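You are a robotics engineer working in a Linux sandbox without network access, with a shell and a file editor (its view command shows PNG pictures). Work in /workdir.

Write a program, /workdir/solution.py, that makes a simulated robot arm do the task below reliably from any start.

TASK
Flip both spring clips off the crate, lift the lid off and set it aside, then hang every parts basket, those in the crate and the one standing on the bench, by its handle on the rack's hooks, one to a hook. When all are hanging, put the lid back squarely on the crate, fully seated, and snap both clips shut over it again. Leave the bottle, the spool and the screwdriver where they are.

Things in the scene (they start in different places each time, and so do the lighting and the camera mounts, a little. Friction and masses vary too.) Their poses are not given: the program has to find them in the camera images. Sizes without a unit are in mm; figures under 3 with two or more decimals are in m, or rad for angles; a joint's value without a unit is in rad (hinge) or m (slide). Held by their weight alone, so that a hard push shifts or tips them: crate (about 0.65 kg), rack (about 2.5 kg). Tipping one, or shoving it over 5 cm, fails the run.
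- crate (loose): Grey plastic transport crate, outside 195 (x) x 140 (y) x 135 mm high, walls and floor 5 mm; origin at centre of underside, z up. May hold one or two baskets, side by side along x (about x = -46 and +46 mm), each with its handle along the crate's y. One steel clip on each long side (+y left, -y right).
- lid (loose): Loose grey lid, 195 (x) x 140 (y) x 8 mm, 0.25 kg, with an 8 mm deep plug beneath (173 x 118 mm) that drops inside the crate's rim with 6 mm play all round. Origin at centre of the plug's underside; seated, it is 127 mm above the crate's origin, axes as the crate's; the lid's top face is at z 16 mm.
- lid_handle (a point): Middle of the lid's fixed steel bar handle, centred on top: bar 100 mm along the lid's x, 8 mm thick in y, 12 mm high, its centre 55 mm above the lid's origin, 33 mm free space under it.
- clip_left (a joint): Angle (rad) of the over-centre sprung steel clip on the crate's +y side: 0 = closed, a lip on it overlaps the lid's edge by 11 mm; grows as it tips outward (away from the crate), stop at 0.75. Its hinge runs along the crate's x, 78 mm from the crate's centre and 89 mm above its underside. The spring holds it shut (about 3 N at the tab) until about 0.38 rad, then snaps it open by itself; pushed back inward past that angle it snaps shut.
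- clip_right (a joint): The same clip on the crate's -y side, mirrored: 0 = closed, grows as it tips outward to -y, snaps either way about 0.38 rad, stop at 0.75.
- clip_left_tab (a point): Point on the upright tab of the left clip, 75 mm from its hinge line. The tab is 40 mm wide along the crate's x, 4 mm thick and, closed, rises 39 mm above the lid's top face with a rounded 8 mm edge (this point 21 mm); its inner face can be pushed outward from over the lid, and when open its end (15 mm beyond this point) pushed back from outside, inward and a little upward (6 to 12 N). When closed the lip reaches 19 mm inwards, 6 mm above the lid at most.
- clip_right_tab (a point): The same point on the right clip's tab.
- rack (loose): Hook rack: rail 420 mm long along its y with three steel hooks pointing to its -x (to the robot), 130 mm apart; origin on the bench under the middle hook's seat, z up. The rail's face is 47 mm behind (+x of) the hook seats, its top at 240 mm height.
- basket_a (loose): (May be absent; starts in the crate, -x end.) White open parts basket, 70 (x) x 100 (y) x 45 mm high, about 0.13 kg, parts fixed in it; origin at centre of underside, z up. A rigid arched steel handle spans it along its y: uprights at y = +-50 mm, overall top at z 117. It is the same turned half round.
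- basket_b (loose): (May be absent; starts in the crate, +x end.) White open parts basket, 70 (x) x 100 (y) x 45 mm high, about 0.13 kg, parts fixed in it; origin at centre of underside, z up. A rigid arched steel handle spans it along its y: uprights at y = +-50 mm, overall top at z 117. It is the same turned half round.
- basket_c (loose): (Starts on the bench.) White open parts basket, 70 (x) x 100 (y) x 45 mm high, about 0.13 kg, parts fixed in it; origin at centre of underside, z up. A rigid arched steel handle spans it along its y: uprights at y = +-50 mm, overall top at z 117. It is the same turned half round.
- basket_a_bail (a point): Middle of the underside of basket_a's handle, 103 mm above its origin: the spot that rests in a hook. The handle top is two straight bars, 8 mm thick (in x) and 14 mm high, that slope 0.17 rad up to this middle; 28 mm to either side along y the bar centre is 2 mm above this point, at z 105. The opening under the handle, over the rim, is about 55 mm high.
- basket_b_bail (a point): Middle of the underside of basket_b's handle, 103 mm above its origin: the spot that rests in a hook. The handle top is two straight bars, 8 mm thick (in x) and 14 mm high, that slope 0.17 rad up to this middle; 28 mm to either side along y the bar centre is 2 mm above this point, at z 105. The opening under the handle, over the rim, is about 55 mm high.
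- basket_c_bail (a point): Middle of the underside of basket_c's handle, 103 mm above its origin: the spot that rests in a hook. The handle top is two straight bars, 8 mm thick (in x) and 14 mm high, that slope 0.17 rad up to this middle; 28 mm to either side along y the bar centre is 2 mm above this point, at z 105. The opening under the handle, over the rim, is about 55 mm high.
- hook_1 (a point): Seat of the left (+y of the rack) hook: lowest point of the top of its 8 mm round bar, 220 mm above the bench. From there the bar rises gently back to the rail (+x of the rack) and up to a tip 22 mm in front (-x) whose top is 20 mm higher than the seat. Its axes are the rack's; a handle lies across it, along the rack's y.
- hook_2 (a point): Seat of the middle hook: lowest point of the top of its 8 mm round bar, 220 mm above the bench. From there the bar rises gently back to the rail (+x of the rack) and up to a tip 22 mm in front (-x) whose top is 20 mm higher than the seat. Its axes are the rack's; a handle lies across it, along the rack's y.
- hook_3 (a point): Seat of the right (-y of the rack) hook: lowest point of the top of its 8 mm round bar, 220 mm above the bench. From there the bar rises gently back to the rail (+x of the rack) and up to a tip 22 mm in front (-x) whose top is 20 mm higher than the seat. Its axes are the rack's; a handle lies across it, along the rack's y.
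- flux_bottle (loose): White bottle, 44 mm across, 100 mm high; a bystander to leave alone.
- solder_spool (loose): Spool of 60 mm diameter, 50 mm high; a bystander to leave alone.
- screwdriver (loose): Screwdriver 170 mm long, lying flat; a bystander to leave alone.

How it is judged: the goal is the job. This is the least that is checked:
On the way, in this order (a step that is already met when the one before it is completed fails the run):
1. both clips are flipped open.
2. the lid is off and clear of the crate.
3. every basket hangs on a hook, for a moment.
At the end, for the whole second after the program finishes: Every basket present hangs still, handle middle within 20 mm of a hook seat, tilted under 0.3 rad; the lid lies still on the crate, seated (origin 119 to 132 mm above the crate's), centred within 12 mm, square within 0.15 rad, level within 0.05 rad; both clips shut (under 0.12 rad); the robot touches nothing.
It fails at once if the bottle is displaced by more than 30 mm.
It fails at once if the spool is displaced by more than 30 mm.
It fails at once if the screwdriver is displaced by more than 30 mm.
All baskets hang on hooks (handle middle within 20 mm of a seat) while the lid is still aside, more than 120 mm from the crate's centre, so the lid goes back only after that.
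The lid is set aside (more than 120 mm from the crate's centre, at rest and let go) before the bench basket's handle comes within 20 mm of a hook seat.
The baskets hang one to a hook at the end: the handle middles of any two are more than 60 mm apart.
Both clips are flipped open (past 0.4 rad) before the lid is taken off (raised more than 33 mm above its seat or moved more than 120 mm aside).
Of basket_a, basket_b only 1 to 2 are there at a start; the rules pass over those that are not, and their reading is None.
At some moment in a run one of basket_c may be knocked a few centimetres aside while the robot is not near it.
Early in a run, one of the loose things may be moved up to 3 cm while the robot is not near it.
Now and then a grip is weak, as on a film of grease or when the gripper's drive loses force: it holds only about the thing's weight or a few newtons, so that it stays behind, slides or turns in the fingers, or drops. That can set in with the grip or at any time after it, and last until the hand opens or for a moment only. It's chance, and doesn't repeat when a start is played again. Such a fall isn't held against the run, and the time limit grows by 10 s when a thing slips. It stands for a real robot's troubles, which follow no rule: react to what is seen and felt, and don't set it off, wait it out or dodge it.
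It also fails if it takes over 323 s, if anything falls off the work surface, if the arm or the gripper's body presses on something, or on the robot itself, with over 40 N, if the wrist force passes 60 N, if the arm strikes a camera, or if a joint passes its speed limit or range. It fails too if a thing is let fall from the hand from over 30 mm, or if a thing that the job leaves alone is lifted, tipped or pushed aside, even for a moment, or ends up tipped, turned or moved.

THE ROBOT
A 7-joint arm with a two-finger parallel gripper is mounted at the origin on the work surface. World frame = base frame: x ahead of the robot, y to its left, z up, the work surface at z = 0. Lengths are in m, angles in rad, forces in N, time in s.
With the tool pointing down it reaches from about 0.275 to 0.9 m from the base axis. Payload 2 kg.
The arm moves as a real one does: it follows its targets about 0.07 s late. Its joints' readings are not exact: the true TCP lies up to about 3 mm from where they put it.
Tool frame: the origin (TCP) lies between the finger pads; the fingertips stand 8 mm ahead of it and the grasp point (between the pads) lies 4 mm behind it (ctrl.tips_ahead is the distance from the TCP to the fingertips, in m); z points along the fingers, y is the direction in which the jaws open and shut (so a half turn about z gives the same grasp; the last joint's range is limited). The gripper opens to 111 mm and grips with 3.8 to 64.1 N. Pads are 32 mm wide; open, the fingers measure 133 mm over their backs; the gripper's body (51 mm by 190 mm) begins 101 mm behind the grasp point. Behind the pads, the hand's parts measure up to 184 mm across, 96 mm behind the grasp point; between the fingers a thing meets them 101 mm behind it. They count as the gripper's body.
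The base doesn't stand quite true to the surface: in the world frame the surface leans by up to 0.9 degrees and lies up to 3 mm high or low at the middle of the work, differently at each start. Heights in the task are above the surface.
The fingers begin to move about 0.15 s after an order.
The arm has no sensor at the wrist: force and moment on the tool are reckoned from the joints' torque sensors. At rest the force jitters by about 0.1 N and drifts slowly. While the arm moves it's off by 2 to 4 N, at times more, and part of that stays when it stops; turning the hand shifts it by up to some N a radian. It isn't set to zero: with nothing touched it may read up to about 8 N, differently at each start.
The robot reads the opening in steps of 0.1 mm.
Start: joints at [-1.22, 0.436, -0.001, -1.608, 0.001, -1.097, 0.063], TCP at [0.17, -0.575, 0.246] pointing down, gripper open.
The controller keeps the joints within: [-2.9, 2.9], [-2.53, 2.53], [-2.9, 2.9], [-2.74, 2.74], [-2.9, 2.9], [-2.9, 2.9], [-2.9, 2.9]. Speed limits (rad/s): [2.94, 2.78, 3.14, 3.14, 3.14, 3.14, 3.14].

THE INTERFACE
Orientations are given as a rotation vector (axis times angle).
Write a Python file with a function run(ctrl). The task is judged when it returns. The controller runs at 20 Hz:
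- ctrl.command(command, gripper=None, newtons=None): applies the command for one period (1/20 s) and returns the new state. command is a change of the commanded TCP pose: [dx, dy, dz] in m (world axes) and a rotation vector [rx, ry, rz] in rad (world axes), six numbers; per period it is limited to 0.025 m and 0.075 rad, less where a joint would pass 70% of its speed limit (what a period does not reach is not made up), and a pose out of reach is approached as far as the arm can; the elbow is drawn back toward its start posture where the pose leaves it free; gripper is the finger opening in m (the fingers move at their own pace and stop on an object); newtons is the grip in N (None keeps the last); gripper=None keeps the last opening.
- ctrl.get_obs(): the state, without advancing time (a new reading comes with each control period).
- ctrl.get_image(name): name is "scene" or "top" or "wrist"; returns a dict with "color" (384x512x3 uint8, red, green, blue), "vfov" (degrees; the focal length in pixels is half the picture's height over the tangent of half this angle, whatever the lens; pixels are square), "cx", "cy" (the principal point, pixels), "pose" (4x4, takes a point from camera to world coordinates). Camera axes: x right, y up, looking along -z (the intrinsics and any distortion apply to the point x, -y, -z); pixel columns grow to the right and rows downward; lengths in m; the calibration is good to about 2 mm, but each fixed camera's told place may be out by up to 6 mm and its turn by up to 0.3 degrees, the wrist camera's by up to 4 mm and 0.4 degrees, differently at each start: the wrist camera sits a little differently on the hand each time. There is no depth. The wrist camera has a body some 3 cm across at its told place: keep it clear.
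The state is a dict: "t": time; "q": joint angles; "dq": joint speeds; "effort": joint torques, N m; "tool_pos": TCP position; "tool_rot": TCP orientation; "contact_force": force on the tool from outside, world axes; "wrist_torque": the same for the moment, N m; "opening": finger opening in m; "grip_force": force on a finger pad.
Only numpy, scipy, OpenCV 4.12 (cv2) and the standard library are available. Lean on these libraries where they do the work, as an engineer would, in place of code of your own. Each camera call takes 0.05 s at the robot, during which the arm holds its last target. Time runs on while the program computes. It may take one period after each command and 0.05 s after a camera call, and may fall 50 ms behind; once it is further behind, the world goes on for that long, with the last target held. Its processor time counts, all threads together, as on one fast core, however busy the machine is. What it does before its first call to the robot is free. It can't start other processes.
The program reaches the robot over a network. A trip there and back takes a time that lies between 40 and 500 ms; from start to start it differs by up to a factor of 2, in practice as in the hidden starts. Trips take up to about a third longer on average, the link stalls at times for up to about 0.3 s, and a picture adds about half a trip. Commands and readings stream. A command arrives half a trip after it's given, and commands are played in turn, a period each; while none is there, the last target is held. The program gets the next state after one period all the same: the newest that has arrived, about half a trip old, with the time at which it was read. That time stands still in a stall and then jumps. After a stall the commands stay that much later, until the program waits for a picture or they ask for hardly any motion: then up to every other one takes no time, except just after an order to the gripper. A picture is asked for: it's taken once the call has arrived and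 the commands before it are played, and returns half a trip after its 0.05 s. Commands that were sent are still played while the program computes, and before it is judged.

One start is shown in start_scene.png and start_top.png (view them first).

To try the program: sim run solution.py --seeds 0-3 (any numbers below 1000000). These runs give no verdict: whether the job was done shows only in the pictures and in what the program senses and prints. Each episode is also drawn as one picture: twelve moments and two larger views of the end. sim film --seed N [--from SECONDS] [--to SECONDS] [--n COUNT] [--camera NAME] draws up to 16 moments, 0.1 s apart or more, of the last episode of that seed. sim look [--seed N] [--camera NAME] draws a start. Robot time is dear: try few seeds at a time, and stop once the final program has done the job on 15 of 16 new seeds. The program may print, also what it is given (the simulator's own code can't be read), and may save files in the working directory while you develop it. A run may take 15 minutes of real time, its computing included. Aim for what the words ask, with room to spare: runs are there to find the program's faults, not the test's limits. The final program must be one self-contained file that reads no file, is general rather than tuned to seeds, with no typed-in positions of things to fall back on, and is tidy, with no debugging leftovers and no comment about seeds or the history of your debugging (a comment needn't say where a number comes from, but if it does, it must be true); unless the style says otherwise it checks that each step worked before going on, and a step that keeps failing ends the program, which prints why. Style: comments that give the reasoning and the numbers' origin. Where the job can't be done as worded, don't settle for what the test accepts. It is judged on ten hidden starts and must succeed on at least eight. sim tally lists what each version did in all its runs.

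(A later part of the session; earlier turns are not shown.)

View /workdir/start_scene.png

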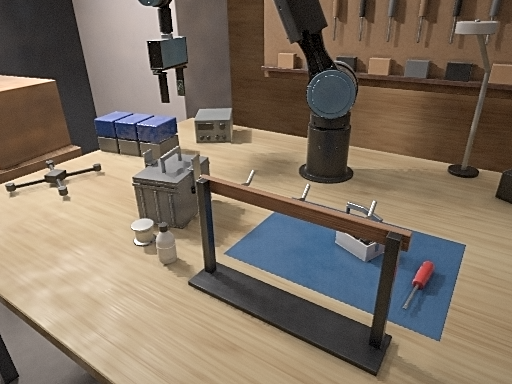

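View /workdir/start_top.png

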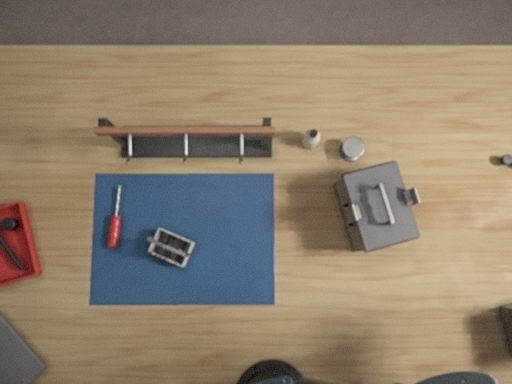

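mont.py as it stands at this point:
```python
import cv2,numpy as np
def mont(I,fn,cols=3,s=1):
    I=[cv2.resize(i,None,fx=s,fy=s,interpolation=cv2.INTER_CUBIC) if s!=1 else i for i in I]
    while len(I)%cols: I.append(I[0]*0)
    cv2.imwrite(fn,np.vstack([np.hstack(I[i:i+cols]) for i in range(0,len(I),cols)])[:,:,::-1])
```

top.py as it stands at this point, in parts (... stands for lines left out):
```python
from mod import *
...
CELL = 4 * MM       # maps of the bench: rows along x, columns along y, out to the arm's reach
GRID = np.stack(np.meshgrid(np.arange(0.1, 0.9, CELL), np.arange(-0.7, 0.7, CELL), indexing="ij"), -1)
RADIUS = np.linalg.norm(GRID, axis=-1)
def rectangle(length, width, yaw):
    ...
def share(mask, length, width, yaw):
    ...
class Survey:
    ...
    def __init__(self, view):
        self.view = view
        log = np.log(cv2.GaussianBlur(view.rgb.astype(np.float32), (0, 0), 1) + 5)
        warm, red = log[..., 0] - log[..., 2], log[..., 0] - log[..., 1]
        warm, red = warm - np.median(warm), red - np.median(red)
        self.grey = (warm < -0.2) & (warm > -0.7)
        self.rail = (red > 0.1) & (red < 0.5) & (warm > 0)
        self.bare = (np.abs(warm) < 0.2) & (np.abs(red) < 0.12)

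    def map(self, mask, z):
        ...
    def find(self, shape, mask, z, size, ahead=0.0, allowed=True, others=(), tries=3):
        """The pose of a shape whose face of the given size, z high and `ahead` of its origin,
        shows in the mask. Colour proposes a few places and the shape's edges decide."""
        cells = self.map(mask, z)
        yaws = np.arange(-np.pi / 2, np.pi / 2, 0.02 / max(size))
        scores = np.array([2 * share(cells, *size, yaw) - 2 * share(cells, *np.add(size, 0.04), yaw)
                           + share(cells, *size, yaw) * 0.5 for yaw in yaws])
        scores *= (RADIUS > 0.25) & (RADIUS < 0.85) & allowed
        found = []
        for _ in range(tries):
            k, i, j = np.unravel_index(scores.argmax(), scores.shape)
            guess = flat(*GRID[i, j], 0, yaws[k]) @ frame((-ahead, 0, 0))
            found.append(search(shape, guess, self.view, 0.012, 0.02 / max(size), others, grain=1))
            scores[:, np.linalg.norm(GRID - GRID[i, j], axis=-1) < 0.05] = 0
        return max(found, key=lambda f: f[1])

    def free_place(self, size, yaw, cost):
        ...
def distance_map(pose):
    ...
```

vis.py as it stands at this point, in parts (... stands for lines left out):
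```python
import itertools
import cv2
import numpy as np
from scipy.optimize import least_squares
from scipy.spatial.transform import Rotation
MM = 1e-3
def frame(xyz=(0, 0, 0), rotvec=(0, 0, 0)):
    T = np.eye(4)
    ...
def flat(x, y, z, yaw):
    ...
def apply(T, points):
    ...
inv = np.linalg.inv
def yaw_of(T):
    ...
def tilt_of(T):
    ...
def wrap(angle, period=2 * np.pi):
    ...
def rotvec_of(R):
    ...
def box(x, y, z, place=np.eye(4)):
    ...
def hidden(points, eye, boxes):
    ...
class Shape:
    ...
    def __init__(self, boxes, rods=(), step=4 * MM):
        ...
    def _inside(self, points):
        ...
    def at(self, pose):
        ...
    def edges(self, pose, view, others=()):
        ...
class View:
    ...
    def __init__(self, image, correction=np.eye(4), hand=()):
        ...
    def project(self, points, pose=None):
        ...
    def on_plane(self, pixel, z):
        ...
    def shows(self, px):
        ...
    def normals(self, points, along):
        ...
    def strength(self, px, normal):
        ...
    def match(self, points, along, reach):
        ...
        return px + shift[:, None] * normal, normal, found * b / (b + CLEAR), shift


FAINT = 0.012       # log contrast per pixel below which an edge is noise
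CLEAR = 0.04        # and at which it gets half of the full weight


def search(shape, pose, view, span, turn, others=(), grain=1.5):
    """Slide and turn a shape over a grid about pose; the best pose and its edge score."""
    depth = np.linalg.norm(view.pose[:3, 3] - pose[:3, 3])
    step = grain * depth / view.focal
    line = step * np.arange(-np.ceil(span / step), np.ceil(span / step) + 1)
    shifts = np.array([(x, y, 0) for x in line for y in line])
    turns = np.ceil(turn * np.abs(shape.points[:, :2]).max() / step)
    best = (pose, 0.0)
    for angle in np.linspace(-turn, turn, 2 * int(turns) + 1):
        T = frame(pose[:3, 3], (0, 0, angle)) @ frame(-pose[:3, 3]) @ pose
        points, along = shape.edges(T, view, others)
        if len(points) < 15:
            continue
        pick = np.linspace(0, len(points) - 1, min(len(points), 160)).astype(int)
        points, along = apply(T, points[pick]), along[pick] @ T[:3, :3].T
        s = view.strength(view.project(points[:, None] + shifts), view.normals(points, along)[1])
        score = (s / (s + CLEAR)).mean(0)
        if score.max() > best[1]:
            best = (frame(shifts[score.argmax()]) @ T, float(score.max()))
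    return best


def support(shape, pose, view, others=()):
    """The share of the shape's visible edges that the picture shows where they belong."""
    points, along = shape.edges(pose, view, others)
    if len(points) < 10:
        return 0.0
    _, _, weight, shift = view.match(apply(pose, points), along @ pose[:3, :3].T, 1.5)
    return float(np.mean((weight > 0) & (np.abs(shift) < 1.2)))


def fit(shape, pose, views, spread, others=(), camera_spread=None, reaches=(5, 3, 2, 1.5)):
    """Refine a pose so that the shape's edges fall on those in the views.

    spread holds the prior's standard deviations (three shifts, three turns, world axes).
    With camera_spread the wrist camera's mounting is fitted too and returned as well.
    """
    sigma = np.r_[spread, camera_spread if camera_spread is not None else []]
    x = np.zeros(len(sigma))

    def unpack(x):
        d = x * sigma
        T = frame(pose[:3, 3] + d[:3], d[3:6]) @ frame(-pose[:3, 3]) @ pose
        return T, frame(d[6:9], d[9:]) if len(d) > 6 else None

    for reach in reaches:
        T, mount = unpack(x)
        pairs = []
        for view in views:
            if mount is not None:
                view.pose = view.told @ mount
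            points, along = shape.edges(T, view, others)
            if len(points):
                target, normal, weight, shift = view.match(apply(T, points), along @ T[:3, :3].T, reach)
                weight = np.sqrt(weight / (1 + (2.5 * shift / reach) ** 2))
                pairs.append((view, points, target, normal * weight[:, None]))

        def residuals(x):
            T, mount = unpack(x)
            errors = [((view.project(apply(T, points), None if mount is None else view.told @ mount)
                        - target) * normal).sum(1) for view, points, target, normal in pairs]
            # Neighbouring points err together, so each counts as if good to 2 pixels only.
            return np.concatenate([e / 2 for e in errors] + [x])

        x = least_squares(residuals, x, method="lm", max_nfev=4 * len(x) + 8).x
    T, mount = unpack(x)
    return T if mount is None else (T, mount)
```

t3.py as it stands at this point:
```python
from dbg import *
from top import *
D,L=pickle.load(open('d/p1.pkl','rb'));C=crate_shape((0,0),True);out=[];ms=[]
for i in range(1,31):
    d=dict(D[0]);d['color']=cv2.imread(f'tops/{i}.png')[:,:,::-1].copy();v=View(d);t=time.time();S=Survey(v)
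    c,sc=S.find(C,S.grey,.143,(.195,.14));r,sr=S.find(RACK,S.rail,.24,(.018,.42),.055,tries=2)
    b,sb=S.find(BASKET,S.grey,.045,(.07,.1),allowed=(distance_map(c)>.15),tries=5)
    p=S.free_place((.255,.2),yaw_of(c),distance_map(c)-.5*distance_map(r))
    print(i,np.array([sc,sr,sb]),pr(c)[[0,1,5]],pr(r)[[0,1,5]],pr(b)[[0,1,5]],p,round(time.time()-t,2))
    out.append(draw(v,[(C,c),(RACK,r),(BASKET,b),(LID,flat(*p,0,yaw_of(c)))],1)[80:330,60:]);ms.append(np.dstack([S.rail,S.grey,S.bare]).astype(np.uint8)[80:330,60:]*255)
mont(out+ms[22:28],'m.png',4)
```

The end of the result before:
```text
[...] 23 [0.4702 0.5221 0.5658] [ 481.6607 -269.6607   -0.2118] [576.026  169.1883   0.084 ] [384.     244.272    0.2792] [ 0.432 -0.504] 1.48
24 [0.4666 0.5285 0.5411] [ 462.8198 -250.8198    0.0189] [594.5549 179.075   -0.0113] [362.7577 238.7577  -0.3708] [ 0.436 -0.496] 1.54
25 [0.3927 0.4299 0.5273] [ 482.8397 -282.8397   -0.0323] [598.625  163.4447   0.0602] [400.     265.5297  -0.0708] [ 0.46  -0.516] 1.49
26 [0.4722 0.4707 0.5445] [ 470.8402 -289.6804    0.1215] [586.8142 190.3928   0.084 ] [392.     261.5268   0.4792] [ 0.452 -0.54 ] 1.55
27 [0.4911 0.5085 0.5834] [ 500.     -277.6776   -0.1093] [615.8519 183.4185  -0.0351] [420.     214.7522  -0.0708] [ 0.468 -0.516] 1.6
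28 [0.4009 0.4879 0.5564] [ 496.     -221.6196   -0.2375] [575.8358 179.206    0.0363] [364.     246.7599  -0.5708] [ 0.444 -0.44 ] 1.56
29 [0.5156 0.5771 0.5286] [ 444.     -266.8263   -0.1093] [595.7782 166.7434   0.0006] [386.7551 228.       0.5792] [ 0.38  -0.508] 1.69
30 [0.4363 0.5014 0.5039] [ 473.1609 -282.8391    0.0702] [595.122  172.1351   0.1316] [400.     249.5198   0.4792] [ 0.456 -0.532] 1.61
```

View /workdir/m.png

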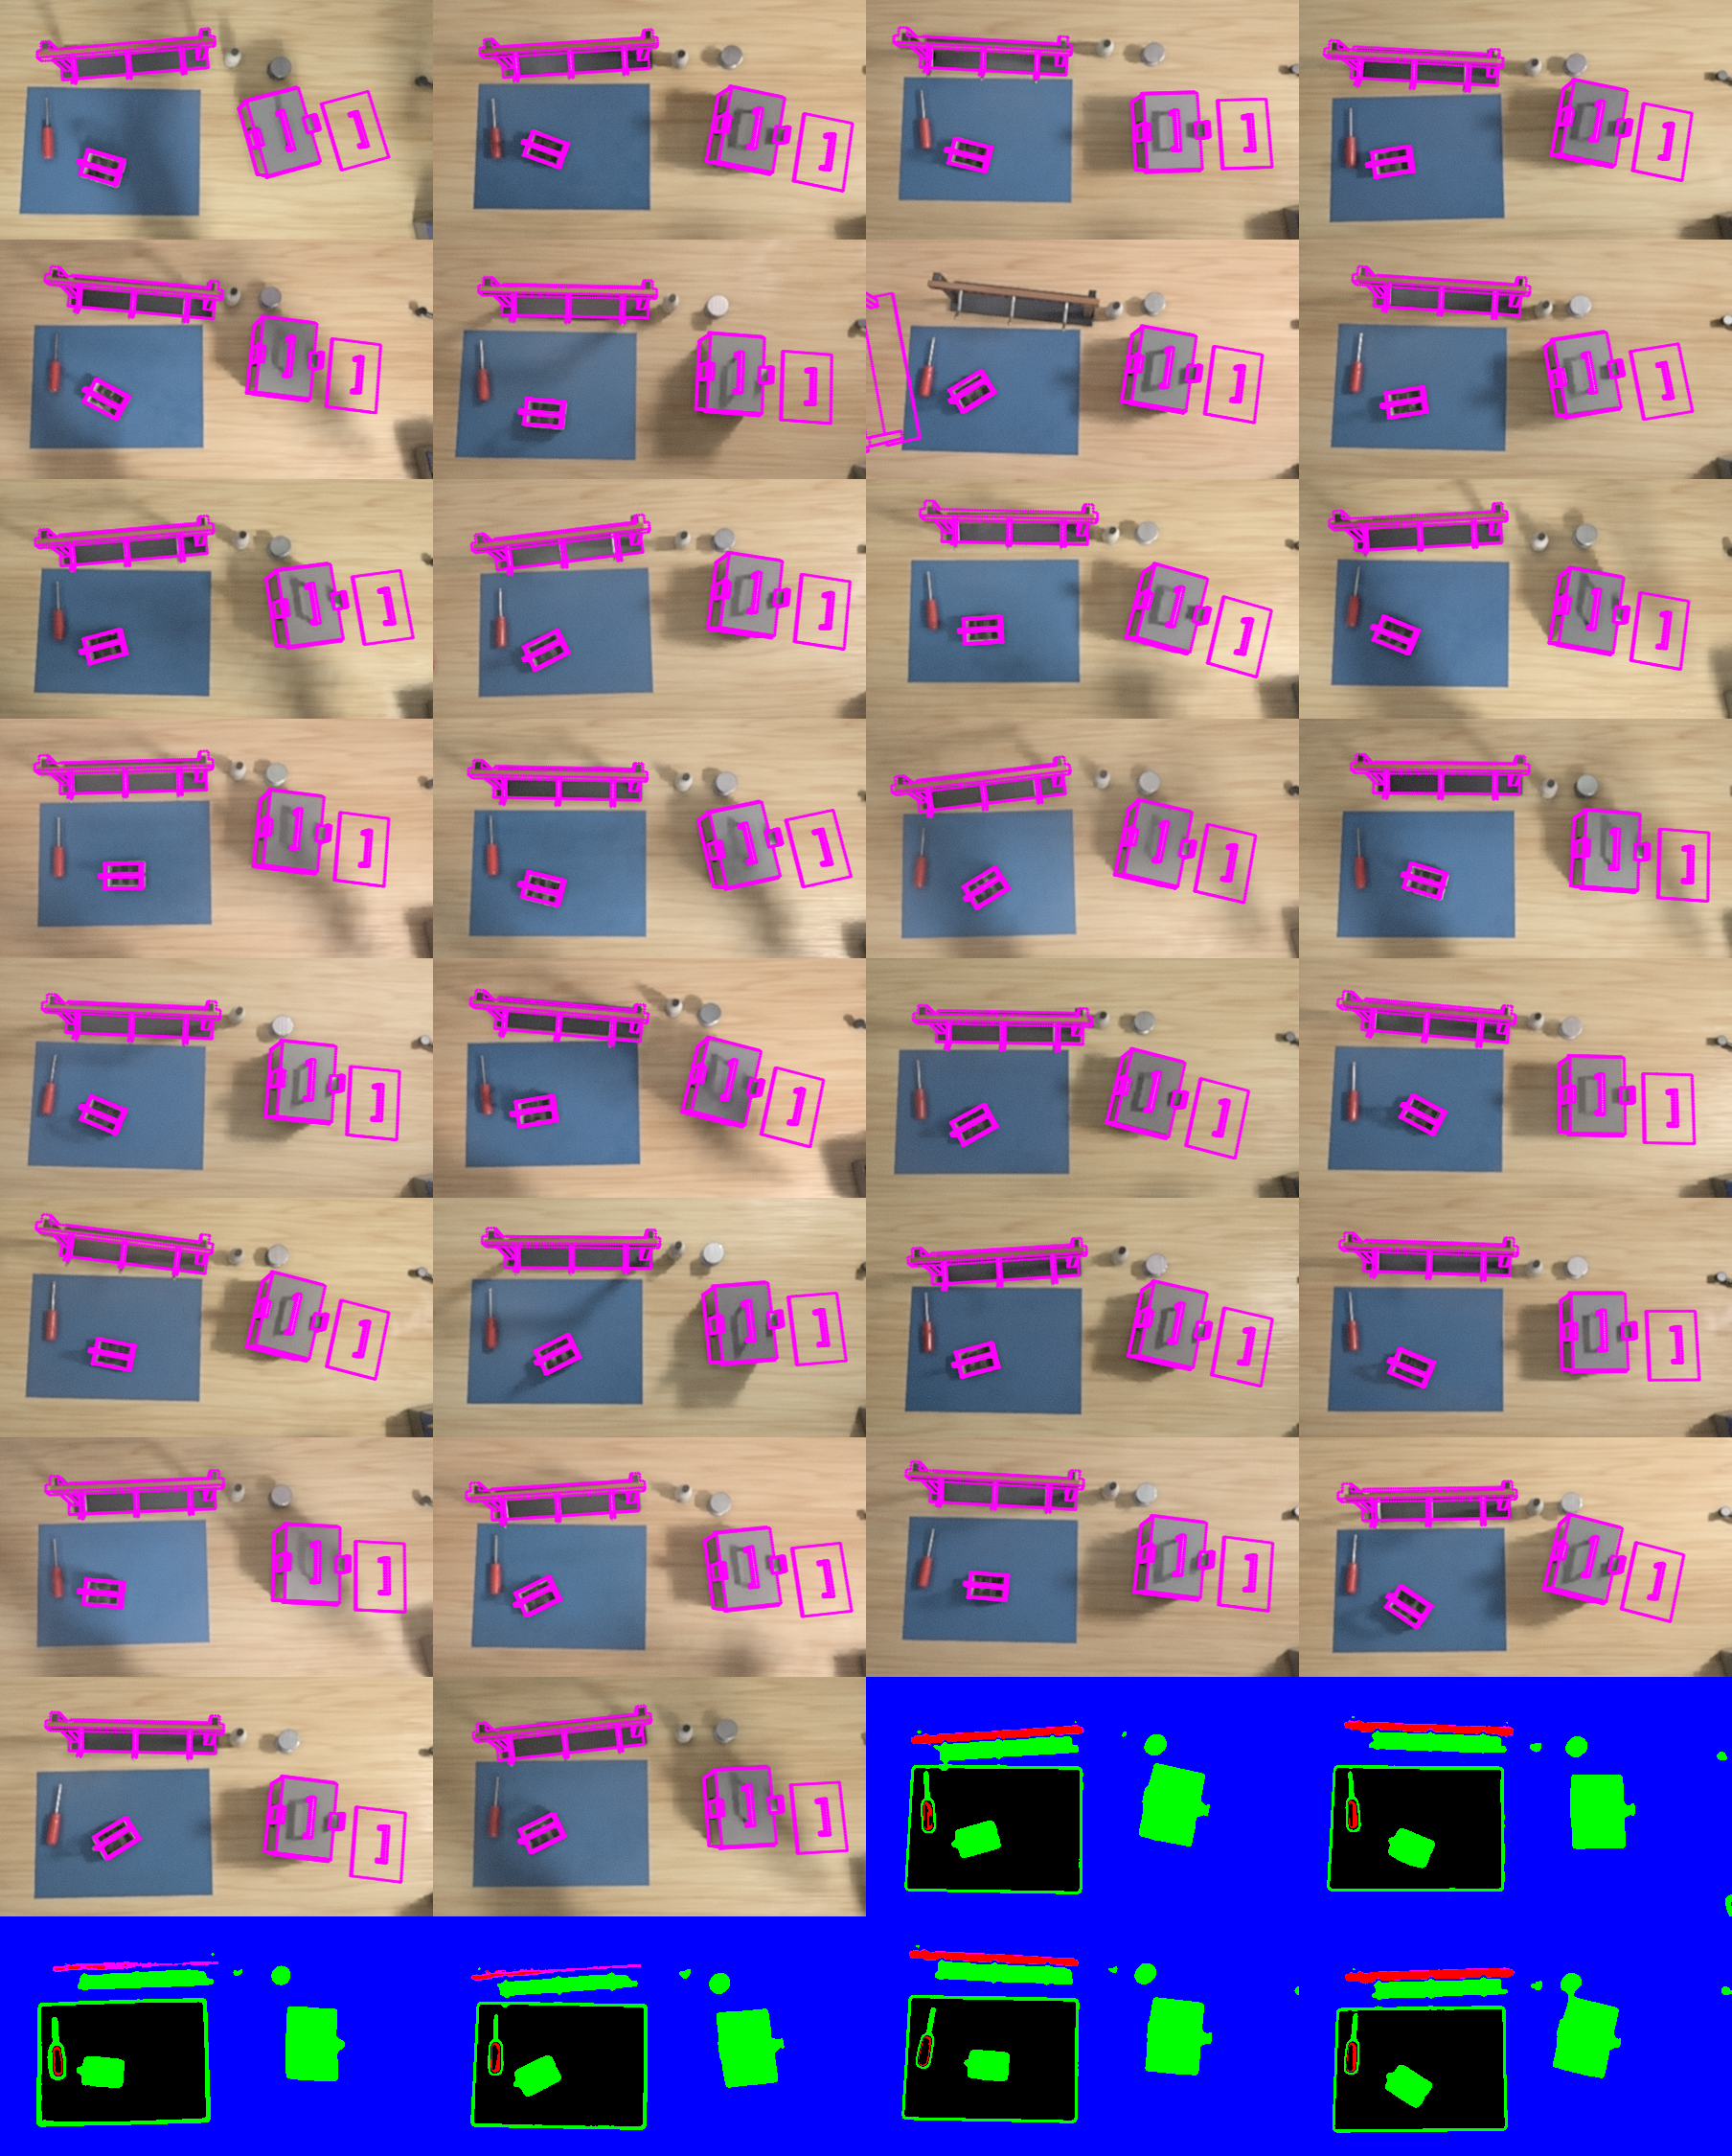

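```bash
cd /workdir; python3 - <<'E'
s=open('top.py').read()
s=s.replace("        self.rail = (red > 0.1) & (red < 0.5) & (warm > 0)\n","        self.dark = self.grey & (log[..., 1] < np.median(log[..., 1]) - 0.3)\n")
s=s.replace("(warm < -0.2) & (warm > -0.7)","(warm < -0.17) & (warm > -0.7)").replace("np.abs(warm) < 0.2","np.abs(warm) < 0.17")
s=s.replace("self.view, 0.012, 0.02","self.view, 0.02, 0.02")
s=s.replace("""[2 * share(cells, *size, yaw) - 2 * share(cells, *np.add(size, 0.04), yaw)
                           + share(cells, *size, yaw) * 0.5 for yaw in yaws]""","""[share(cells, *size, yaw) - 0.7 * share(cells, *np.add(size, 0.04), yaw)
                           for yaw in yaws]""")
open('top.py','w').write(s)
s=open('vis.py').read()
a=s.index("def search(");b=s.index("def support(")
s=s[:a]+'''def search(shape, pose, view, span, turn, others=(), grain=2.0, about=None):
    """Try a grid of poses, slid in the xy plane of the frame `about` and turned about its z axis
    (by default level, at the shape's origin). Returns the best and its edge score, 0 to 1."""
    about = frame(pose[:3, 3]) if about is None else about
    step = grain * np.linalg.norm(view.pose[:3, 3] - about[:3, 3]) / view.focal
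    line = step * np.arange(-np.ceil(span / step), np.ceil(span / step) + 1)
    shifts = np.array([(x, y, 0) for x in line for y in line]) @ about[:3, :3].T
    arm = np.abs(apply(inv(about) @ pose, shape.points)[:, :2]).max()
    best = (pose, 0.0)
    for angle in np.linspace(-turn, turn, 2 * int(np.ceil(turn * arm / step)) + 1):
        T = about @ frame(rotvec=(0, 0, angle)) @ inv(about) @ pose
        points, along = shape.edges(T, view, others)
        if len(points) < 15:
            continue
        pick = np.linspace(0, len(points) - 1, min(len(points), 160)).astype(int)
        points, along = apply(T, points[pick]), along[pick] @ T[:3, :3].T
        s = view.strength(view.project(points[:, None] + shifts), view.normals(points, along)[1])
        score = (s / (s + CLEAR)).mean(0)
        if score.max() > best[1]:
            best = (frame(shifts[score.argmax()]) @ T, float(score.max()))
    return best


'''+s[b:]
s=s.replace("camera_spread=None, reaches=(5, 3, 2, 1.5)):","about=None, camera_spread=None, reaches=(5, 3, 2, 1.5)):")
s=s.replace("(three shifts, three turns, world axes).","(three shifts, three turns, in the frame `about`).")
s=s.replace("    sigma = np.r_[","    about = frame(pose[:3, 3]) if about is None else about\n    local = inv(about) @ pose\n    sigma = np.r_[")
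s=s.replace("        T = frame(pose[:3, 3] + d[:3], d[3:6]) @ frame(-pose[:3, 3]) @ pose\n        return T, frame","        return about @ frame(d[:3], d[3:6]) @ local, frame")
open('vis.py','w').write(s)
E
sed -i 's/S.find(RACK,S.rail,.24,(.018,.42),.055,tries=2)/S.find(RACK,S.dark,.008,(.07,.42),.075)/; s/S.rail,S.grey/S.dark,S.grey/' t3.py; python3 t3.py | cut -c1-140
cat > arm.py <<'E'
from top import *

# -------------------------------------------------------------------- motion

RATE = 20
WIDE = 0.111        # fingers fully open


class Failure(Exception):
    """A step that cannot be made to work; ends the program."""


class Slipped(Exception):
    """The thing in the hand is gone."""


def down(xyz, yaw):
    """The tool pointing down, its x axis (the camera's side) along yaw."""
    return frame(xyz, (0, 0, yaw)) @ frame(rotvec=(np.pi, 0, 0))


def raised(T, height):
    return frame((0, 0, height)) @ T


class Arm:
    def __init__(self, ctrl):
        self.ctrl = ctrl
        self.mount = np.eye(4)      # correction to the wrist camera's told pose
        self.holding = False
        self.state = ctrl.get_obs()
        self.pose = self.measured()

    def measured(self):
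        return frame(self.state["tool_pos"], self.state["tool_rot"])

    def wait(self, periods):
        for _ in range(periods):
            self.state = self.ctrl.command(np.zeros(6))

    def step(self, goal):
        turn = rotvec_of(goal @ inv(self.pose))
        self.state = self.ctrl.command(np.r_[goal[:3, 3] - self.pose[:3, 3], turn])
        self.pose = goal

    def check_hold(self):
        if self.holding and self.state["opening"] < 4 * MM:     # every handle is 8 mm thick
            self.holding = False
            raise Slipped

    def follow(self, path, seconds):
        """Run along path(0..1) with a minimum-jerk profile, which leaves the arm without a shake."""
        n = max(2, int(np.ceil(seconds * RATE)))
        for u in np.arange(1, n + 1) / n:
            self.step(path(u ** 3 * (10 - 15 * u + 6 * u * u)))
            self.check_hold()

    def move(self, goal, speed=0.18):
        """A straight move at the given mean speed; the peak is 1.875 times as much."""
        start = self.pose
        shift, turn = goal[:3, 3] - start[:3, 3], rotvec_of(goal @ inv(start))
        distance = np.linalg.norm(shift)
        if distance < 0.2 * MM and np.linalg.norm(turn) < 0.002:
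            return
        # The last joint undoes the base's swing as well as making the turn. The controller
        # drops motion beyond 2.2 rad/s at a joint and 1.5 rad/s at the tool.
        swing = np.arctan2(goal[1, 3], goal[0, 3]) - np.arctan2(start[1, 3], start[0, 3])
        seconds = max(distance / speed, np.sqrt(distance / 0.1), np.linalg.norm(turn) / 0.7,
                      np.linalg.norm(turn - (0, 0, swing)) / 0.9)
        self.follow(lambda s: frame(start[:3, 3] + s * shift, s * turn) @ frame(-start[:3, 3]) @ start, seconds)

    def settle(self):
        """Come to rest and take a wrist picture. It is taken only once all commands are played,
        so the pose read after it is safe to continue from, whatever the network's delay."""
        self.wait(6)
        image = self.ctrl.get_image("wrist")
        self.state = self.ctrl.get_obs()
        self.pose = self.measured()
        self.check_hold()
        return image

    def reach(self, goal, speed=0.18, within=1.5 * MM):
        """Move, and make up for any motion the controller dropped. Returns the last picture."""
        for _ in range(3):
            self.move(goal, speed)
            image = self.settle()
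            miss = inv(goal) @ self.pose
            if np.linalg.norm(miss[:3, 3]) < within and np.linalg.norm(rotvec_of(miss)) < 8 * within:
                break
        if np.linalg.norm(miss[:3, 3]) > 0.01:
            raise Failure(f"the arm cannot reach {goal[:3, 3].round(3)}")
        return image

    def rise(self, z, speed=0.18):
        self.move(raised(self.pose, max(0.0, z - self.pose[2, 3])), speed)

    def view(self, image=None):
        image = self.settle() if image is None else image
        return View(image, self.mount, hand_boxes(self.pose, self.state["opening"]))

    def fingers(self, opening, newtons=None, wait=True):
        """Order an opening and wait until the fingers are there or have stopped on something."""
        start, history = self.state["opening"], {}
        self.state = self.ctrl.command(np.zeros(6), gripper=opening, newtons=newtons)
        for _ in range(3 * RATE * wait):
            now = history[self.state["t"]] = self.state["opening"]      # by time: a stall repeats a reading
            last = list(history.values())[-5:]
            if abs(now - opening) < MM or (len(last) == 5 and np.ptp(last) < 0.25 * MM and abs(now - start) > 2 * MM):
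                break
            self.wait(1)

    def lower_to_touch(self, depth):
        """Creep down by at most depth until the load bears on something."""
        start, base = self.pose, self.state["contact_force"][2]
        for d in np.arange(0, depth, 0.5 * MM):
            self.step(raised(start, -d))
            self.check_hold()
            if self.state["contact_force"][2] - base > 6:       # the reading strays by up to 4 N in motion
                break
        self.wait(2)
E
cat > job.py <<'E'
from arm import *

# ------------------------------------------------------------------- the job

SAFE_Z = 0.29       # TCP height at which the fingertips clear the rack, the tallest thing, by 40 mm
GRIP = 50           # N
TRIES = 4
FINGER = 11 * MM    # thickness of a finger: (133 - 111) / 2
TIPS = 8 * MM
SEEN = 0.55
STANDING = [0.01, 0.01, 0.004, 0.008, 0.008, 0.05]      # prior for a thing that stands on the bench
LOOSE = [0.01, 0.01, 0.01, 0.1, 0.1, 0.1]
LID_GRASP = down((0, 0, 48 * MM), 0)
BASKET_GRASP = down((0, -30 * MM, 97 * MM), np.pi / 2)
HALF_TURN = flat(0, 0, 0, np.pi)


def facing(pose, yaw):
    """Of the two poses of a thing that is the same turned half round, the one nearer to yaw."""
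    return pose if abs(wrap(yaw_of(pose) - yaw)) < np.pi / 2 else pose @ HALF_TURN


def bearing(pose):
    return np.arctan2(pose[1, 3], pose[0, 3])


def level(pose):
    return flat(*pose[:3, 3], yaw_of(pose))


def gap(a, b):
    return np.linalg.norm(a[:2, 3] - b[:2, 3])


class Job:
    def __init__(self, ctrl):
        self.ctrl, self.arm = ctrl, Arm(ctrl)
        self.clips = [0.0, 0.0]
        self.hung = {}

    def say(self, text):
        print(f"{self.arm.state['t']:6.1f} s  {text}")

    # -- looking

    def look(self, pose, yaw, z=SAFE_Z):
        """A wrist picture from above pose, which then shows between and above the open fingers."""
        arm = self.arm
        goal = down((*pose[:2, 3], z), yaw) @ frame((-0.02, 0, 0))
        if gap(goal, arm.pose) > 0.04:
            arm.rise(SAFE_Z)
        arm.fingers(WIDE, wait=False)
        if gap(goal, arm.pose) > 0.04 and z < SAFE_Z:
            arm.move(raised(goal, SAFE_Z - z))
        arm.move(goal)
        arm.fingers(WIDE)
        return arm.view()

    def locate(self, shape, guess, view, span, turn, others=(), spread=STANDING):
        pose, score = search(shape, guess, view, span, turn, others)
        pose = fit(shape, pose, [view], spread, others)
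        seen = support(shape, pose, view, others)
        trace("locate", shape, pose, view, others, score, seen)
        return pose, seen

    def crate_boxes(self):
        return crate_shape(self.clips, False).at(self.crate)

    def read_clips(self, view):
        for i, side in enumerate((1, -1)):
            body = Shape(tray(97.5, 70, 135, 5)).at(self.crate)
            scores = [search(Shape(*clip_parts(side, angle), step=2 * MM), self.crate, view, 4 * MM, 0, body, 1)[1]
                      for angle in (0, CLIP_OPEN)]
            trace("clip", side, scores)
            self.clips[i] = (0.0, CLIP_OPEN)[np.argmax(scores)]

    def see_crate(self, with_lid, quarter=0, span=0.015):
        for attempt in range(TRIES):
            view = self.look(self.crate, yaw_of(self.crate) + quarter * np.pi / 2, SAFE_Z + 0.02 * attempt)
            pose, seen = self.locate(crate_shape(self.clips, with_lid), level(self.crate), view,
                                     0.05 if attempt else span, 0.3 if attempt else 3 * span)
            if seen > 0.45:
                self.crate = pose
                return view
        raise Failure("the wrist camera does not find the crate")

    def survey(self):
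        for _ in range(TRIES):
            self.top = top = Survey(View(self.ctrl.get_image("top")))
            self.crate, a = top.find(crate_shape(self.clips, True), top.grey, 0.143, (0.195, 0.14))
            self.rack, b = top.find(RACK, top.dark, 0.008, (0.07, 0.42), ahead=0.075)
            self.bench_basket, c = top.find(BASKET, top.grey, 0.045, (0.07, 0.1),
                                            allowed=distance_map(self.crate) > 0.15, tries=5)
            trace("survey", a, b, c)
            if min(a, b, c) > 0.3:
                return
        raise Failure("the top camera does not find the crate, the rack and the bench basket")

    def calibrate(self):
        """Two pictures of the crate, a quarter turn apart, show how the camera really sits on the hand."""
        views = [self.see_crate(True, 1, span=0.045), self.see_crate(True)]
        self.crate, self.arm.mount = fit(crate_shape(self.clips, True), level(self.crate), views, STANDING,
                                         camera_spread=[2 * MM] * 3 + [0.003] * 3, reaches=(10, 7, 5, 3, 2, 1.5))
        trace("mount", self.arm.mount, self.crate)

    # -- clips

    def clip_pose(self, side, y, z):
        """The tool with its fingertips z high and y out from the crate's middle toward a clip."""
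        return down(apply(self.crate, (0, side * y, z + TIPS)), yaw_of(self.crate))

    def open_clip(self, side):
        arm = self.arm
        arm.move(self.clip_pose(side, 0.045, 0.21))
        arm.fingers(0)
        arm.reach(self.clip_pose(side, 0.045, 0.163))
        arm.move(self.clip_pose(side, 0.078 + 0.074 * np.tan(0.52) - 0.002 - FINGER, 0.163), speed=0.035)
        arm.rise(self.crate[2, 3] + 0.22)

    def close_clip(self, side):
        arm = self.arm

        def behind(angle, clear=0.0):
            return self.clip_pose(side, 0.078 + 0.089 * np.sin(angle) + 0.004 + FINGER + clear,
                                  0.089 + 0.089 * np.cos(angle) - 0.012)

        arm.move(raised(behind(CLIP_OPEN, 0.012), 0.07))
        arm.fingers(0)
        arm.reach(behind(CLIP_OPEN, 0.012))
        arm.move(behind(CLIP_OPEN), speed=0.03)
        arm.follow(lambda s: behind(CLIP_OPEN + s * (0.2 - CLIP_OPEN)), 2.0)
        arm.rise(self.crate[2, 3] + 0.22)

    def set_clips(self, angle):
        for _ in range(TRIES):
            for side, now in zip((1, -1), self.clips):
                if now != angle:
                    self.arm.fingers(0, 20, wait=False)
                    (self.open_clip if angle else self.close_clip)(side)
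            self.clips = [angle, angle]
            self.read_clips(self.see_crate(True))
            if self.clips == [angle, angle]:
                return self.say("clips open" if angle else "clips shut")
        raise Failure("a clip will not " + ("open" if angle else "shut"))

    # -- gripping

    def grasp(self, pose, grasp, opening):
        arm = self.arm
        goal = pose @ grasp
        arm.fingers(opening, wait=False)
        arm.reach(goal @ frame((0, 0, -0.045)))
        arm.fingers(opening)
        arm.move(goal, speed=0.06)
        arm.wait(3)
        arm.fingers(0, GRIP)
        arm.holding = True
        arm.check_hold()

    def in_hand(self, shape, grasp, view):
        """The held thing's pose in the tool frame. Between flat pads it can only slide and swivel."""
        tool = self.arm.pose
        pads = tool @ frame(rotvec=(np.pi / 2, 0, 0))
        pose, spread = tool @ inv(grasp), [0.005, 0.005, 0.001, 0.01, 0.01, 0.1]
        best = None
        for span, turn in ((0.004, 0.03), (0.02, 0.7)):
            found, score = search(shape, pose, view, span, turn, about=pads)
            found = fit(shape, found, [view], spread, about=pads)
            seen = support(shape, found, view)
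            trace("locate", shape, found, view, (), score, seen)
            if best is None or seen > best[1]:
                best = found, seen
            if seen > 0.7:
                break
        held = inv(tool) @ best[0]
        trace("held", held @ grasp, self.arm.state)
        return held, best[1]

    def release(self, opening):
        self.arm.holding = False
        self.arm.fingers(opening)

    # -- lid

    def carry_lid(self, goal):
        arm = self.arm
        self.grasp(level(self.lid), LID_GRASP, 0.05)
        z = self.crate[2, 3] + 0.195 + 0.048
        arm.rise(z, speed=0.1)
        above = goal @ LID_GRASP
        above[2, 3] = z
        arm.move(above, speed=0.14)
        arm.move(raised(goal, 0.04) @ LID_GRASP, speed=0.12)
        held, seen = self.in_hand(LID, LID_GRASP, arm.view())
        arm.reach(raised(goal, 0.012) @ inv(held), speed=0.06, within=MM)
        arm.lower_to_touch(0.02)
        self.release(0.05)
        self.lid = goal

    def see_lid(self):
        view = self.look(self.lid, yaw_of(self.lid), self.lid[2, 3] + 0.17)
        self.lid, seen = self.locate(LID, self.lid, view, 0.02, 0.1, self.crate_boxes())
        return view

    def remove_lid(self):
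        yaw = yaw_of(self.crate)
        cost = distance_map(self.crate) - 0.5 * distance_map(self.rack) + 10 * (distance_map(self.crate) < 0.255)
        spot = self.top.free_place((0.255, 0.2), yaw, cost)
        if spot is None:
            raise Failure("there is no free place for the lid")
        self.lid = self.crate @ SEAT
        self.carry_lid(flat(*spot, self.crate[2, 3], yaw))
        self.see_lid()
        self.say("lid set aside")

    def replace_lid(self):
        self.see_crate(False)
        self.see_lid()
        self.carry_lid(level(self.crate @ SEAT))
        view = self.see_crate(True)
        lid, seen = self.locate(LID, self.crate @ SEAT, view, 0.01, 0.05, self.crate_boxes(), LOOSE)
        trace("seated", inv(self.crate @ SEAT) @ lid)
        self.say("lid seated")

    # -- baskets

    def crate_baskets(self):
        view = self.see_crate(False, 1)
        walls = self.crate_boxes()
        found = [self.locate(BASKET, level(self.crate @ frame((x, 0, 5 * MM))), view, 0.015, 0.15, walls)
                 for x in (-0.046, 0.046)]
        return [pose for pose, seen in found if seen > SEEN]

    def hang(self, guess, hook):
        arm = self.arm
        guess = facing(guess, bearing(guess) - 0.57)
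        view = self.look(guess, yaw_of(guess) + np.pi / 2, 0.24)
        in_crate = gap(guess, self.crate) < 0.1
        pose, seen = self.locate(BASKET, level(guess), view, *((0.012, 0.12) if in_crate else (0.06, 0.5)), self.crate_boxes())
        self.grasp(level(pose), BASKET_GRASP, 0.036)
        arm.rise(SAFE_Z, speed=0.1)

        def basket_at(x, z):
            seat = apply(self.rack, HOOK_SEATS[hook] + (x, 0, z))
            return flat(*(seat - BAIL), yaw_of(self.rack))

        arm.move(basket_at(-0.075, 0.08) @ BASKET_GRASP, speed=0.14)
        view = arm.view()
        held, seen = self.in_hand(BASKET, BASKET_GRASP, view)
        self.rack, seen = self.locate(RACK, level(self.rack), view, 0.04, 0.06, BASKET.at(arm.pose @ held))
        view = arm.view(arm.reach(basket_at(-0.048, 0.035) @ inv(held), speed=0.1))
        held, seen = self.in_hand(BASKET, BASKET_GRASP, view)
        self.locate(RACK, level(self.rack), view, 0.004, 0.01, BASKET.at(arm.pose @ held))
        arm.move(basket_at(0, 0.035) @ inv(held), speed=0.06)
        view = arm.view(arm.reach(basket_at(0, 0.004) @ inv(held), speed=0.05))
        self.release(0.036)
        arm.rise(SAFE_Z, speed=0.1)
        view = self.look(basket_at(0, 0), yaw_of(self.rack) + np.pi / 2, 0.32)
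        pose, seen = self.locate(BASKET, basket_at(0, 0), view, 0.01, 0.1, RACK.at(self.rack), LOOSE)
        trace("hung", inv(basket_at(0, 0)) @ pose)
        self.say(f"basket on hook {hook + 1}")

    def run(self):
        self.survey()
        self.calibrate()
        self.set_clips(CLIP_OPEN)
        self.remove_lid()
        baskets = [self.bench_basket] + self.crate_baskets()
        for basket, hook in zip(baskets, range(3 - len(baskets), 3)):
            self.hang(basket, hook)
        self.replace_lid()
        self.set_clips(0.0)


def run(ctrl):
    try:
        Job(ctrl).run()
    except Failure as failure:
        print("Stopped:", failure)
E
cat > devtail.py <<'E'


import pickle, time, os
_LOG={'img':[],'st':[],'ev':[]}
np.set_printoptions(precision=3,suppress=True,linewidth=170)
def _pr(a):
    if isinstance(a,np.ndarray) and a.shape==(4,4): return np.r_[a[:3,3]*1000,rotvec_of(a)]
    if isinstance(a,dict): return (round(a['opening']*1000,1),round(a['grip_force'],1))
    if isinstance(a,(float,list,tuple)): return np.array(a)
    return a
def _nm(s): return 'lid' if s is LID else 'basket' if s is BASKET else 'rack' if s is RACK else 'crate'
def trace(k,*a):
    t=_LOG['st'][-1][1]['t'] if _LOG['st'] else 0
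    if k=='locate':
        sh,T,v,o,sc,seen=a;p,_=sh.edges(T,v,o)
        idx=[i for i,d in enumerate(_LOG['img']) if d['color'] is v.rgb][0]
        _LOG['ev'].append(dict(t=t,name=_nm(sh),img=idx,px=v.project(apply(T,p)),T=T,seen=seen,score=sc,others=list(o),cam=v.pose))
        _LOG.setdefault('txt',[]).append(f"{t:6.1f} e{len(_LOG['ev'])-1} i{idx} {_nm(sh)} {_pr(T)} score {sc:.2f} seen {seen:.2f} n {len(p)}")
    else: _LOG.setdefault('txt',[]).append(f"{t:6.1f} {k} "+' '.join(str(_pr(x)) for x in a))
class _Spy:
    def __init__(s,c): s.c=c;s.tips_ahead=c.tips_ahead
    def get_obs(s): return s.c.get_obs()
    def command(s,c,gripper=None,newtons=None):
        o=s.c.command(c,gripper=gripper,newtons=newtons);_LOG['st'].append((np.r_[c,-1 if gripper is None else gripper],o));return o
    def get_image(s,n):
        im=s.c.get_image(n);_LOG['img'].append(dict(im,name=n,obs=s.c.get_obs()));return im
_run=run
def run(ctrl):
    _say=Job.say
    def say(s,t): trace('SAY',t);_say(s,t)
    Job.say=say
    try: _run(_Spy(ctrl))
    finally:
        fn=f'd/r{time.time_ns()//10**8%10**7}.pkl';pickle.dump(_LOG,open(fn,'wb'));print('log',fn)
E
cat > build.py <<'E'
import re,os
src=open('head.txt').read() if os.path.exists('head.txt') else ''
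for f in ['vis','mod','top','arm','job']:
    src+=('' if f=='vis' else '\n')+re.sub(r'^from (vis|mod|top|arm) import \*\n','',open(f+'.py').read(),flags=re.M)
open('dev.py','w').write(src+open('devtail.py').read())
open('solution.py','w').write(re.sub(r'^ *trace\(.*\n','',src,flags=re.M))
E
cat > show.py <<'E'
import sys,pickle,glob,os
from mont import *
fn=sys.argv[1] if sys.argv[1]!='l' else max(glob.glob('d/r*.pkl'),key=os.path.getmtime)
G=pickle.load(open(fn,'rb'))
if len(sys.argv)==2: print('\n'.join(G['txt']))
else:
    out=[];s=1.3
    for a in (sys.argv[2:] if sys.argv[2]!='all' else map(str,range(len(G['ev'])))):
        e=G['ev'][int(a)] if a[0]!='i' else dict(img=int(a[1:]),px=[],name='',seen=0,t=0)
        im=cv2.resize(G['img'][e['img']]['color'][:330],None,fx=s,fy=s,interpolation=cv2.INTER_CUBIC)
        for u in e['px']: u=(u+.5)*s-.5;cv2.circle(im,(int(u[0]*16),int(u[1]*16)),8,(255,0,255),-1,cv2.LINE_AA,4)
        cv2.putText(im,f"{a} {e['name']} {e['seen']:.2f} t{e['t']:.0f}",(5,20),0,.7,(255,255,0),2);out.append(im)
    mont(out,'m.png',min(3,len(out)))
E
python3 build.py; sim run dev.py --seeds 1; python3 show.py l
```

```text
1 [0.4652 0.508  0.5559] [ 468.     -206.7998    0.2754] [600.1278 182.0373   0.0959] [369.5297 268.2946  -0.2708] [ 0.476 -0.448] 1.76
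2 [0.5036 0.5376 0.5957] [ 474.8477 -298.8477   -0.217 ] [601.3444 158.3796   0.084 ] [420.     240.2722  -0.3708] [ 0.404 -0.54 ] 1.53
3 [0.4928 0.4959 0.5598] [ 469.1724 -265.6553    0.0189] [608.139  211.4458  -0.0351] [402.7636 264.2907  -0.2208] [ 0.44  -0.516] 1.47
4 [0.482  0.5324 0.5804] [ 492.     -238.8186   -0.1964] [576.1038 213.8324  -0.0232] [384.     292.3184   0.1492] [ 0.44  -0.468] 1.49
5 [0.4092 0.4736 0.5417] [ 502.8106 -216.       -0.1144] [601.3308 169.8372  -0.047 ] [390.7621 257.5242  -0.4908] [ 0.46 -0.44] 1.56
6 [0.4836 0.5113 0.5471] [ 460.    -256.      -0.058] [588.0862 167.0388   0.0006] [350.7572 237.5144  -0.0908] [ 0.404 -0.496] 1.54
7 [0.4965 0.5011 0.5297] [ 476.     -245.6359   -0.1554] [586.8749 139.3942  -0.0946] [412.     258.764    0.5892] [ 0.428 -0.48 ] 1.55
8 [0.4853 0.5017 0.5979] [ 462.8042 -218.8042    0.1523] [607.7791 151.0688  -0.047 ] [381.2379 254.7621   0.1892] [ 0.456 -0.464] 1.62
9 [0.4564 0.5239 0.546 ] [ 484.     -278.8382    0.1318] [581.4084 187.4773   0.0959] [369.2379 260.2864   0.2692] [ 0.468 -0.528] 1.72
10 [0.4515 0.455  0.5082] [ 512.     -298.8548   -0.1349] [577.658  174.3631   0.1435] [357.2434 234.7566   0.5092] [ 0.476 -0.544] 1.59
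11 [0.515  0.4542 0.5928] [ 476.     -266.8304   -0.258 ] [625.348  143.0833   0.0483] [413.245  229.51     0.0792] [ 0.404 -0.496] 1.6
12 [0.4504 0.5535 0.5429] [ 469.1885 -230.8115   -0.1759] [617.3444 199.9873   0.084 ] [400.     283.0753  -0.3708] [ 0.412 -0.46 ] 1.63
13 [0.4408 0.465  0.5477] [ 516.     -234.8214   -0.0939] [598.5619 188.2955   0.0363] [397.2515 210.9938   0.0292] [ 0.488 -0.468] 1.62
14 [0.4548 0.5324 0.5328] [ 484.     -280.        0.2343] [580.3844 191.3369   0.0006] [362.7589 245.5178  -0.2508] [ 0.5   -0.532] 1.55
15 [0.4177 0.4812 0.5232] [ 484.     -230.8133   -0.217 ] [569.3444 203.2621   0.1435] [365.2478 218.7522   0.5892] [ 0.432 -0.456] 1.67
16 [0.4515 0.5141 0.5828] [ 470.8402 -281.1598   -0.0323] [597.3174 151.3597   0.0006] [385.4929 202.9858  -0.2908] [ 0.444 -0.532] 1.66
17 [0.4399 0.4841 0.5407] [ 490.8345 -268.       -0.0836] [590.5509 172.2789  -0.0113] [398.7647 265.5295  -0.3708] [ 0.44  -0.504] 1.61
18 [0.4457 0.4934 0.5657] [ 490.814  -233.628    -0.2375] [589.9856 191.41    -0.0708] [405.2336 264.       0.1892] [ 0.436 -0.46 ] 1.64
19 [0.5024 0.5618 0.5267] [ 460.     -210.8005   -0.2375] [569.     163.0263   0.0125] [372.     252.       0.5492] [ 0.408 -0.436] 1.67
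20 [0.458  0.4613 0.5652] [ 454.8147 -245.6295   -0.0067] [586.5509 191.3807  -0.047 ] [400.     209.2487  -0.4908] [ 0.428 -0.484] 1.7
21 [0.4688 0.484  0.5301] [ 504.     -226.8151   -0.2375] [617.7573 197.0414  -0.1065] [398.7564 237.5127  -0.1708] [ 0.444 -0.452] 1.47
22 [0.5051 0.5528 0.5482] [ 486.8404 -282.8404    0.0959] [610.5613 160.2945   0.0125] [400.     208.       0.5092] [ 0.472 -0.532] 1.52
23 [0.448  0.5282 0.5629] [ 482.831  -269.662    -0.2375] [576.8462 169.5817   0.0959] [384.     244.272    0.2692] [ 0.424 -0.504] 1.66
24 [0.4666 0.5222 0.5415] [ 462.8198 -250.8198    0.0189] [592.0964 177.8231  -0.0113] [362.7577 238.7577  -0.4108] [ 0.436 -0.496] 1.65
25 [0.3927 0.4297 0.5273] [ 482.8397 -282.8397   -0.0323] [601.3274 156.2799   0.0483] [400.     265.5297  -0.0708] [ 0.46 -0.52] 1.56
26 [0.4722 0.4211 0.5518] [ 470.8402 -289.6804    0.1215] [585.3315 190.7297   0.0483] [389.2366 261.5268   0.4692] [ 0.472 -0.54 ] 1.61
27 [0.4815 0.5061 0.5623] [ 500.     -277.6776   -0.1144] [615.7868 185.8866  -0.0351] [420.     217.5044  -0.0508] [ 0.452 -0.516] 1.63
28 [0.4009 0.4981 0.5564] [ 496.     -221.6196   -0.2375] [576.0736 165.4894   0.0483] [364.     246.7599  -0.5708] [ 0.448 -0.444] 1.63
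29 [0.5319 0.5943 0.5334] [ 444.     -266.8263   -0.0734] [596.0968 167.0493  -0.0113] [386.7551 228.       0.5492] [ 0.396 -0.512] 1.57
30 [0.4363 0.5099 0.5046] [ 473.1609 -282.8391    0.0702] [597.1836 170.8217   0.1316] [400.     249.5198   0.4692] [ 0.448 -0.536] 1.5
seed 1: ran (147.98 s, 17.29 s of it while the program computed)
  peaks (forces smoothed over 0.04 s; joint_speed as a share of its limit): {'wrist_N': 33.35, 'joint_speed': 0.39}
  printed:
      24.0 s  clips open
      37.0 s  lid set aside
      69.3 s  basket on hook 1
      93.1 s  basket on hook 2
     110.7 s  basket on hook 3
     130.8 s  lid seated
     146.3 s  clips shut
    log d/r2203269.pkl
seed 1 drawn, picture: /workdir/pics/film_3_1.png
1 run
   0.0 survey 0.46613988280296326 0.5088598728179932 0.5576590299606323
   7.3 e0 i1 crate [ 470.519 -213.794    0.415    0.002    0.005    0.272] score 0.53 seen 0.83 n 583
  10.7 e1 i2 crate [ 471.215 -207.779    0.106    0.005    0.007    0.269] score 0.56 seen 0.83 n 593
  10.7 mount [ 1.603  0.017 -0.003  0.001 -0.003 -0.   ] [ 472.127 -210.799    0.131   -0.       0.009    0.268]
  23.7 e2 i5 crate [ 472.352 -210.408   -0.055    0.003    0.007    0.269] score 0.58 seen 0.84 n 603
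  23.7 clip 1 [0.226 0.744]
  23.7 clip -1 [0.252 0.672]
  23.7 SAY clips open
  31.7 e3 i7 lid [ 387.572 -451.165   40.209    0.004    0.013    0.27 ] score 0.36 seen 0.90 n 169
  31.7 held [ 0.038 -0.942 -0.057  0.006 -0.013 -0.002] (7.7, 50.0)
  36.7 e4 i9 lid [ 388.554 -451.378    0.67     0.002    0.003    0.273] score 0.52 seen 0.84 n 298
  36.7 SAY lid set aside
  40.9 e5 i10 crate [ 473.162 -213.168    0.279   -0.002    0.004    0.267] score 0.54 seen 0.88 n 558
  40.9 e6 i10 basket [ 430.51  -232.111    5.924   -0.008    0.005    0.27 ] score 0.64 seen 0.80 n 535
  40.9 e7 i10 basket [ 514.887 -196.643    6.182    0.003    0.001    0.258] score 0.64 seen 0.78 n 597
  45.4 e8 i11 basket [342.752 229.448   1.777   0.      0.008  -0.27 ] score 0.65 seen 0.93 n 546
  54.2 e9 i13 basket [513.584 295.659 201.909  -0.05   -0.01    0.092] score 0.25 seen 0.41 n 299
  54.2 e10 i13 basket [519.993 241.577 192.407  -0.456  -0.03    0.098] score 0.51 seen 0.70 n 233
  54.2 held [-17.434   0.305   1.53   -0.008  -0.456  -0.003] (7.8, 34.4)
  54.2 e11 i13 rack [605.538 181.466  -3.709   0.003   0.003   0.111] score 0.48 seen 0.80 n 365
  60.8 e12 i16 basket [537.238 354.142 172.242   0.385   0.027   0.105] score 0.25 seen 0.48 n 301
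  60.8 e13 i16 basket [540.713 337.058 146.283   0.172   0.005   0.112] score 0.50 seen 0.84 n 278
  60.8 held [-6.982  0.021 17.177 -0.011 -0.284 -0.005] (7.8, 50.0)
  60.8 e14 i16 rack [608.677 181.97   -4.144   0.006  -0.003   0.113] score 0.49 seen 0.76 n 269
  69.1 e15 i18 basket [594.022 308.752 117.324  -0.001   0.002   0.109] score 0.60 seen 0.86 n 515
  69.1 hung [ 1.922 -1.514  3.618 -0.001  0.002 -0.001]
  69.1 SAY basket on hook 1
  73.7 e16 i19 basket [ 430.808 -231.133    7.009   -0.003    0.       0.273] score 0.61 seen 0.84 n 516
  82.6 e17 i21 basket [533.537 171.468 190.449  -0.001  -0.016   0.115] score 0.42 seen 0.73 n 302
  82.6 held [-0.538  0.155  2.87  -0.016 -0.002 -0.004] (7.8, 50.0)
  82.6 e18 i21 rack [604.828 178.451  -3.554  -0.004   0.002   0.107] score 0.49 seen 0.80 n 328
  84.4 e19 i22 basket [557.524 174.152 148.994   0.     -0.001   0.106] score 0.40 seen 0.62 n 300
  84.4 e20 i22 basket [556.324 173.048 136.4     0.039   0.014   0.104] score 0.53 seen 0.72 n 388
  84.4 held [-5.628  0.199 16.767 -0.003  0.037 -0.002] (7.8, 50.0)
  84.4 e21 i22 rack [604.793 178.218  -3.932  -0.002   0.003   0.109] score 0.48 seen 0.78 n 270
  92.8 e22 i24 basket [608.342 180.603 114.578   0.005  -0.011   0.109] score 0.55 seen 0.74 n 516
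  92.8 hung [ 3.317  0.911  1.134  0.004 -0.011  0.002]
  92.8 SAY basket on hook 2
  96.5 e23 i25 basket [ 514.78  -197.439    6.455    0.002    0.004    0.265] score 0.65 seen 0.84 n 516
 104.1 e24 i27 basket [546.316  34.356 187.152  -0.042  -0.013   0.111] score 0.44 seen 0.72 n 292
 104.1 held [-3.355  0.278  5.624 -0.011 -0.042 -0.004] (7.8, 50.0)
 104.1 e25 i27 rack [603.977 178.841  -4.54    0.001   0.002   0.112] score 0.44 seen 0.73 n 344
 105.7 e26 i28 basket [571.092  45.244 148.428  -0.001   0.      0.114] score 0.39 seen 0.71 n 293
 105.7 held [-2.531  0.253  4.907 -0.01  -0.043 -0.005] (7.8, 50.0)
 105.7 e27 i28 rack [603.932 178.458  -3.973   0.001   0.001   0.111] score 0.47 seen 0.79 n 334
 110.4 e28 i30 basket [620.858  48.265 117.057  -0.025  -0.003   0.079] score 0.58 seen 0.83 n 426
 110.4 hung [ 1.806 -1.302  4.8   -0.025 -0.002 -0.033]
 110.4 SAY basket on hook 3
 113.1 e29 i31 crate [ 472.495 -210.47     0.857    0.001    0.005    0.269] score 0.64 seen 0.84 n 685
 116.6 e30 i32 lid [ 388.605 -451.275    0.254    0.005    0.006    0.272] score 0.55 seen 0.88 n 300
 125.1 e31 i34 lid [ 471.563 -209.349  167.588    0.004    0.014    0.271] score 0.39 seen 0.89 n 176
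 125.1 held [-0.456 -1.111 -0.116  0.005 -0.013 -0.002] (7.7, 50.0)
 130.6 e32 i36 crate [ 472.478 -210.005    0.162   -0.       0.007    0.27 ] score 0.56 seen 0.86 n 604
 130.6 e33 i36 lid [ 473.687 -209.585  126.303    0.008    0.011    0.27 ] score 0.60 seen 0.92 n 295
 130.6 seated [ 0.404  0.197 -0.853  0.008  0.003  0.001]
 130.6 SAY lid seated
 146.1 e34 i39 crate [ 472.599 -208.914   -0.014    0.003    0.006    0.274] score 0.49 seen 0.79 n 595
 146.1 clip 1 [0.575 0.166]
 146.1 clip -1 [0.583 0.169]
 146.1 SAY clips shut
```

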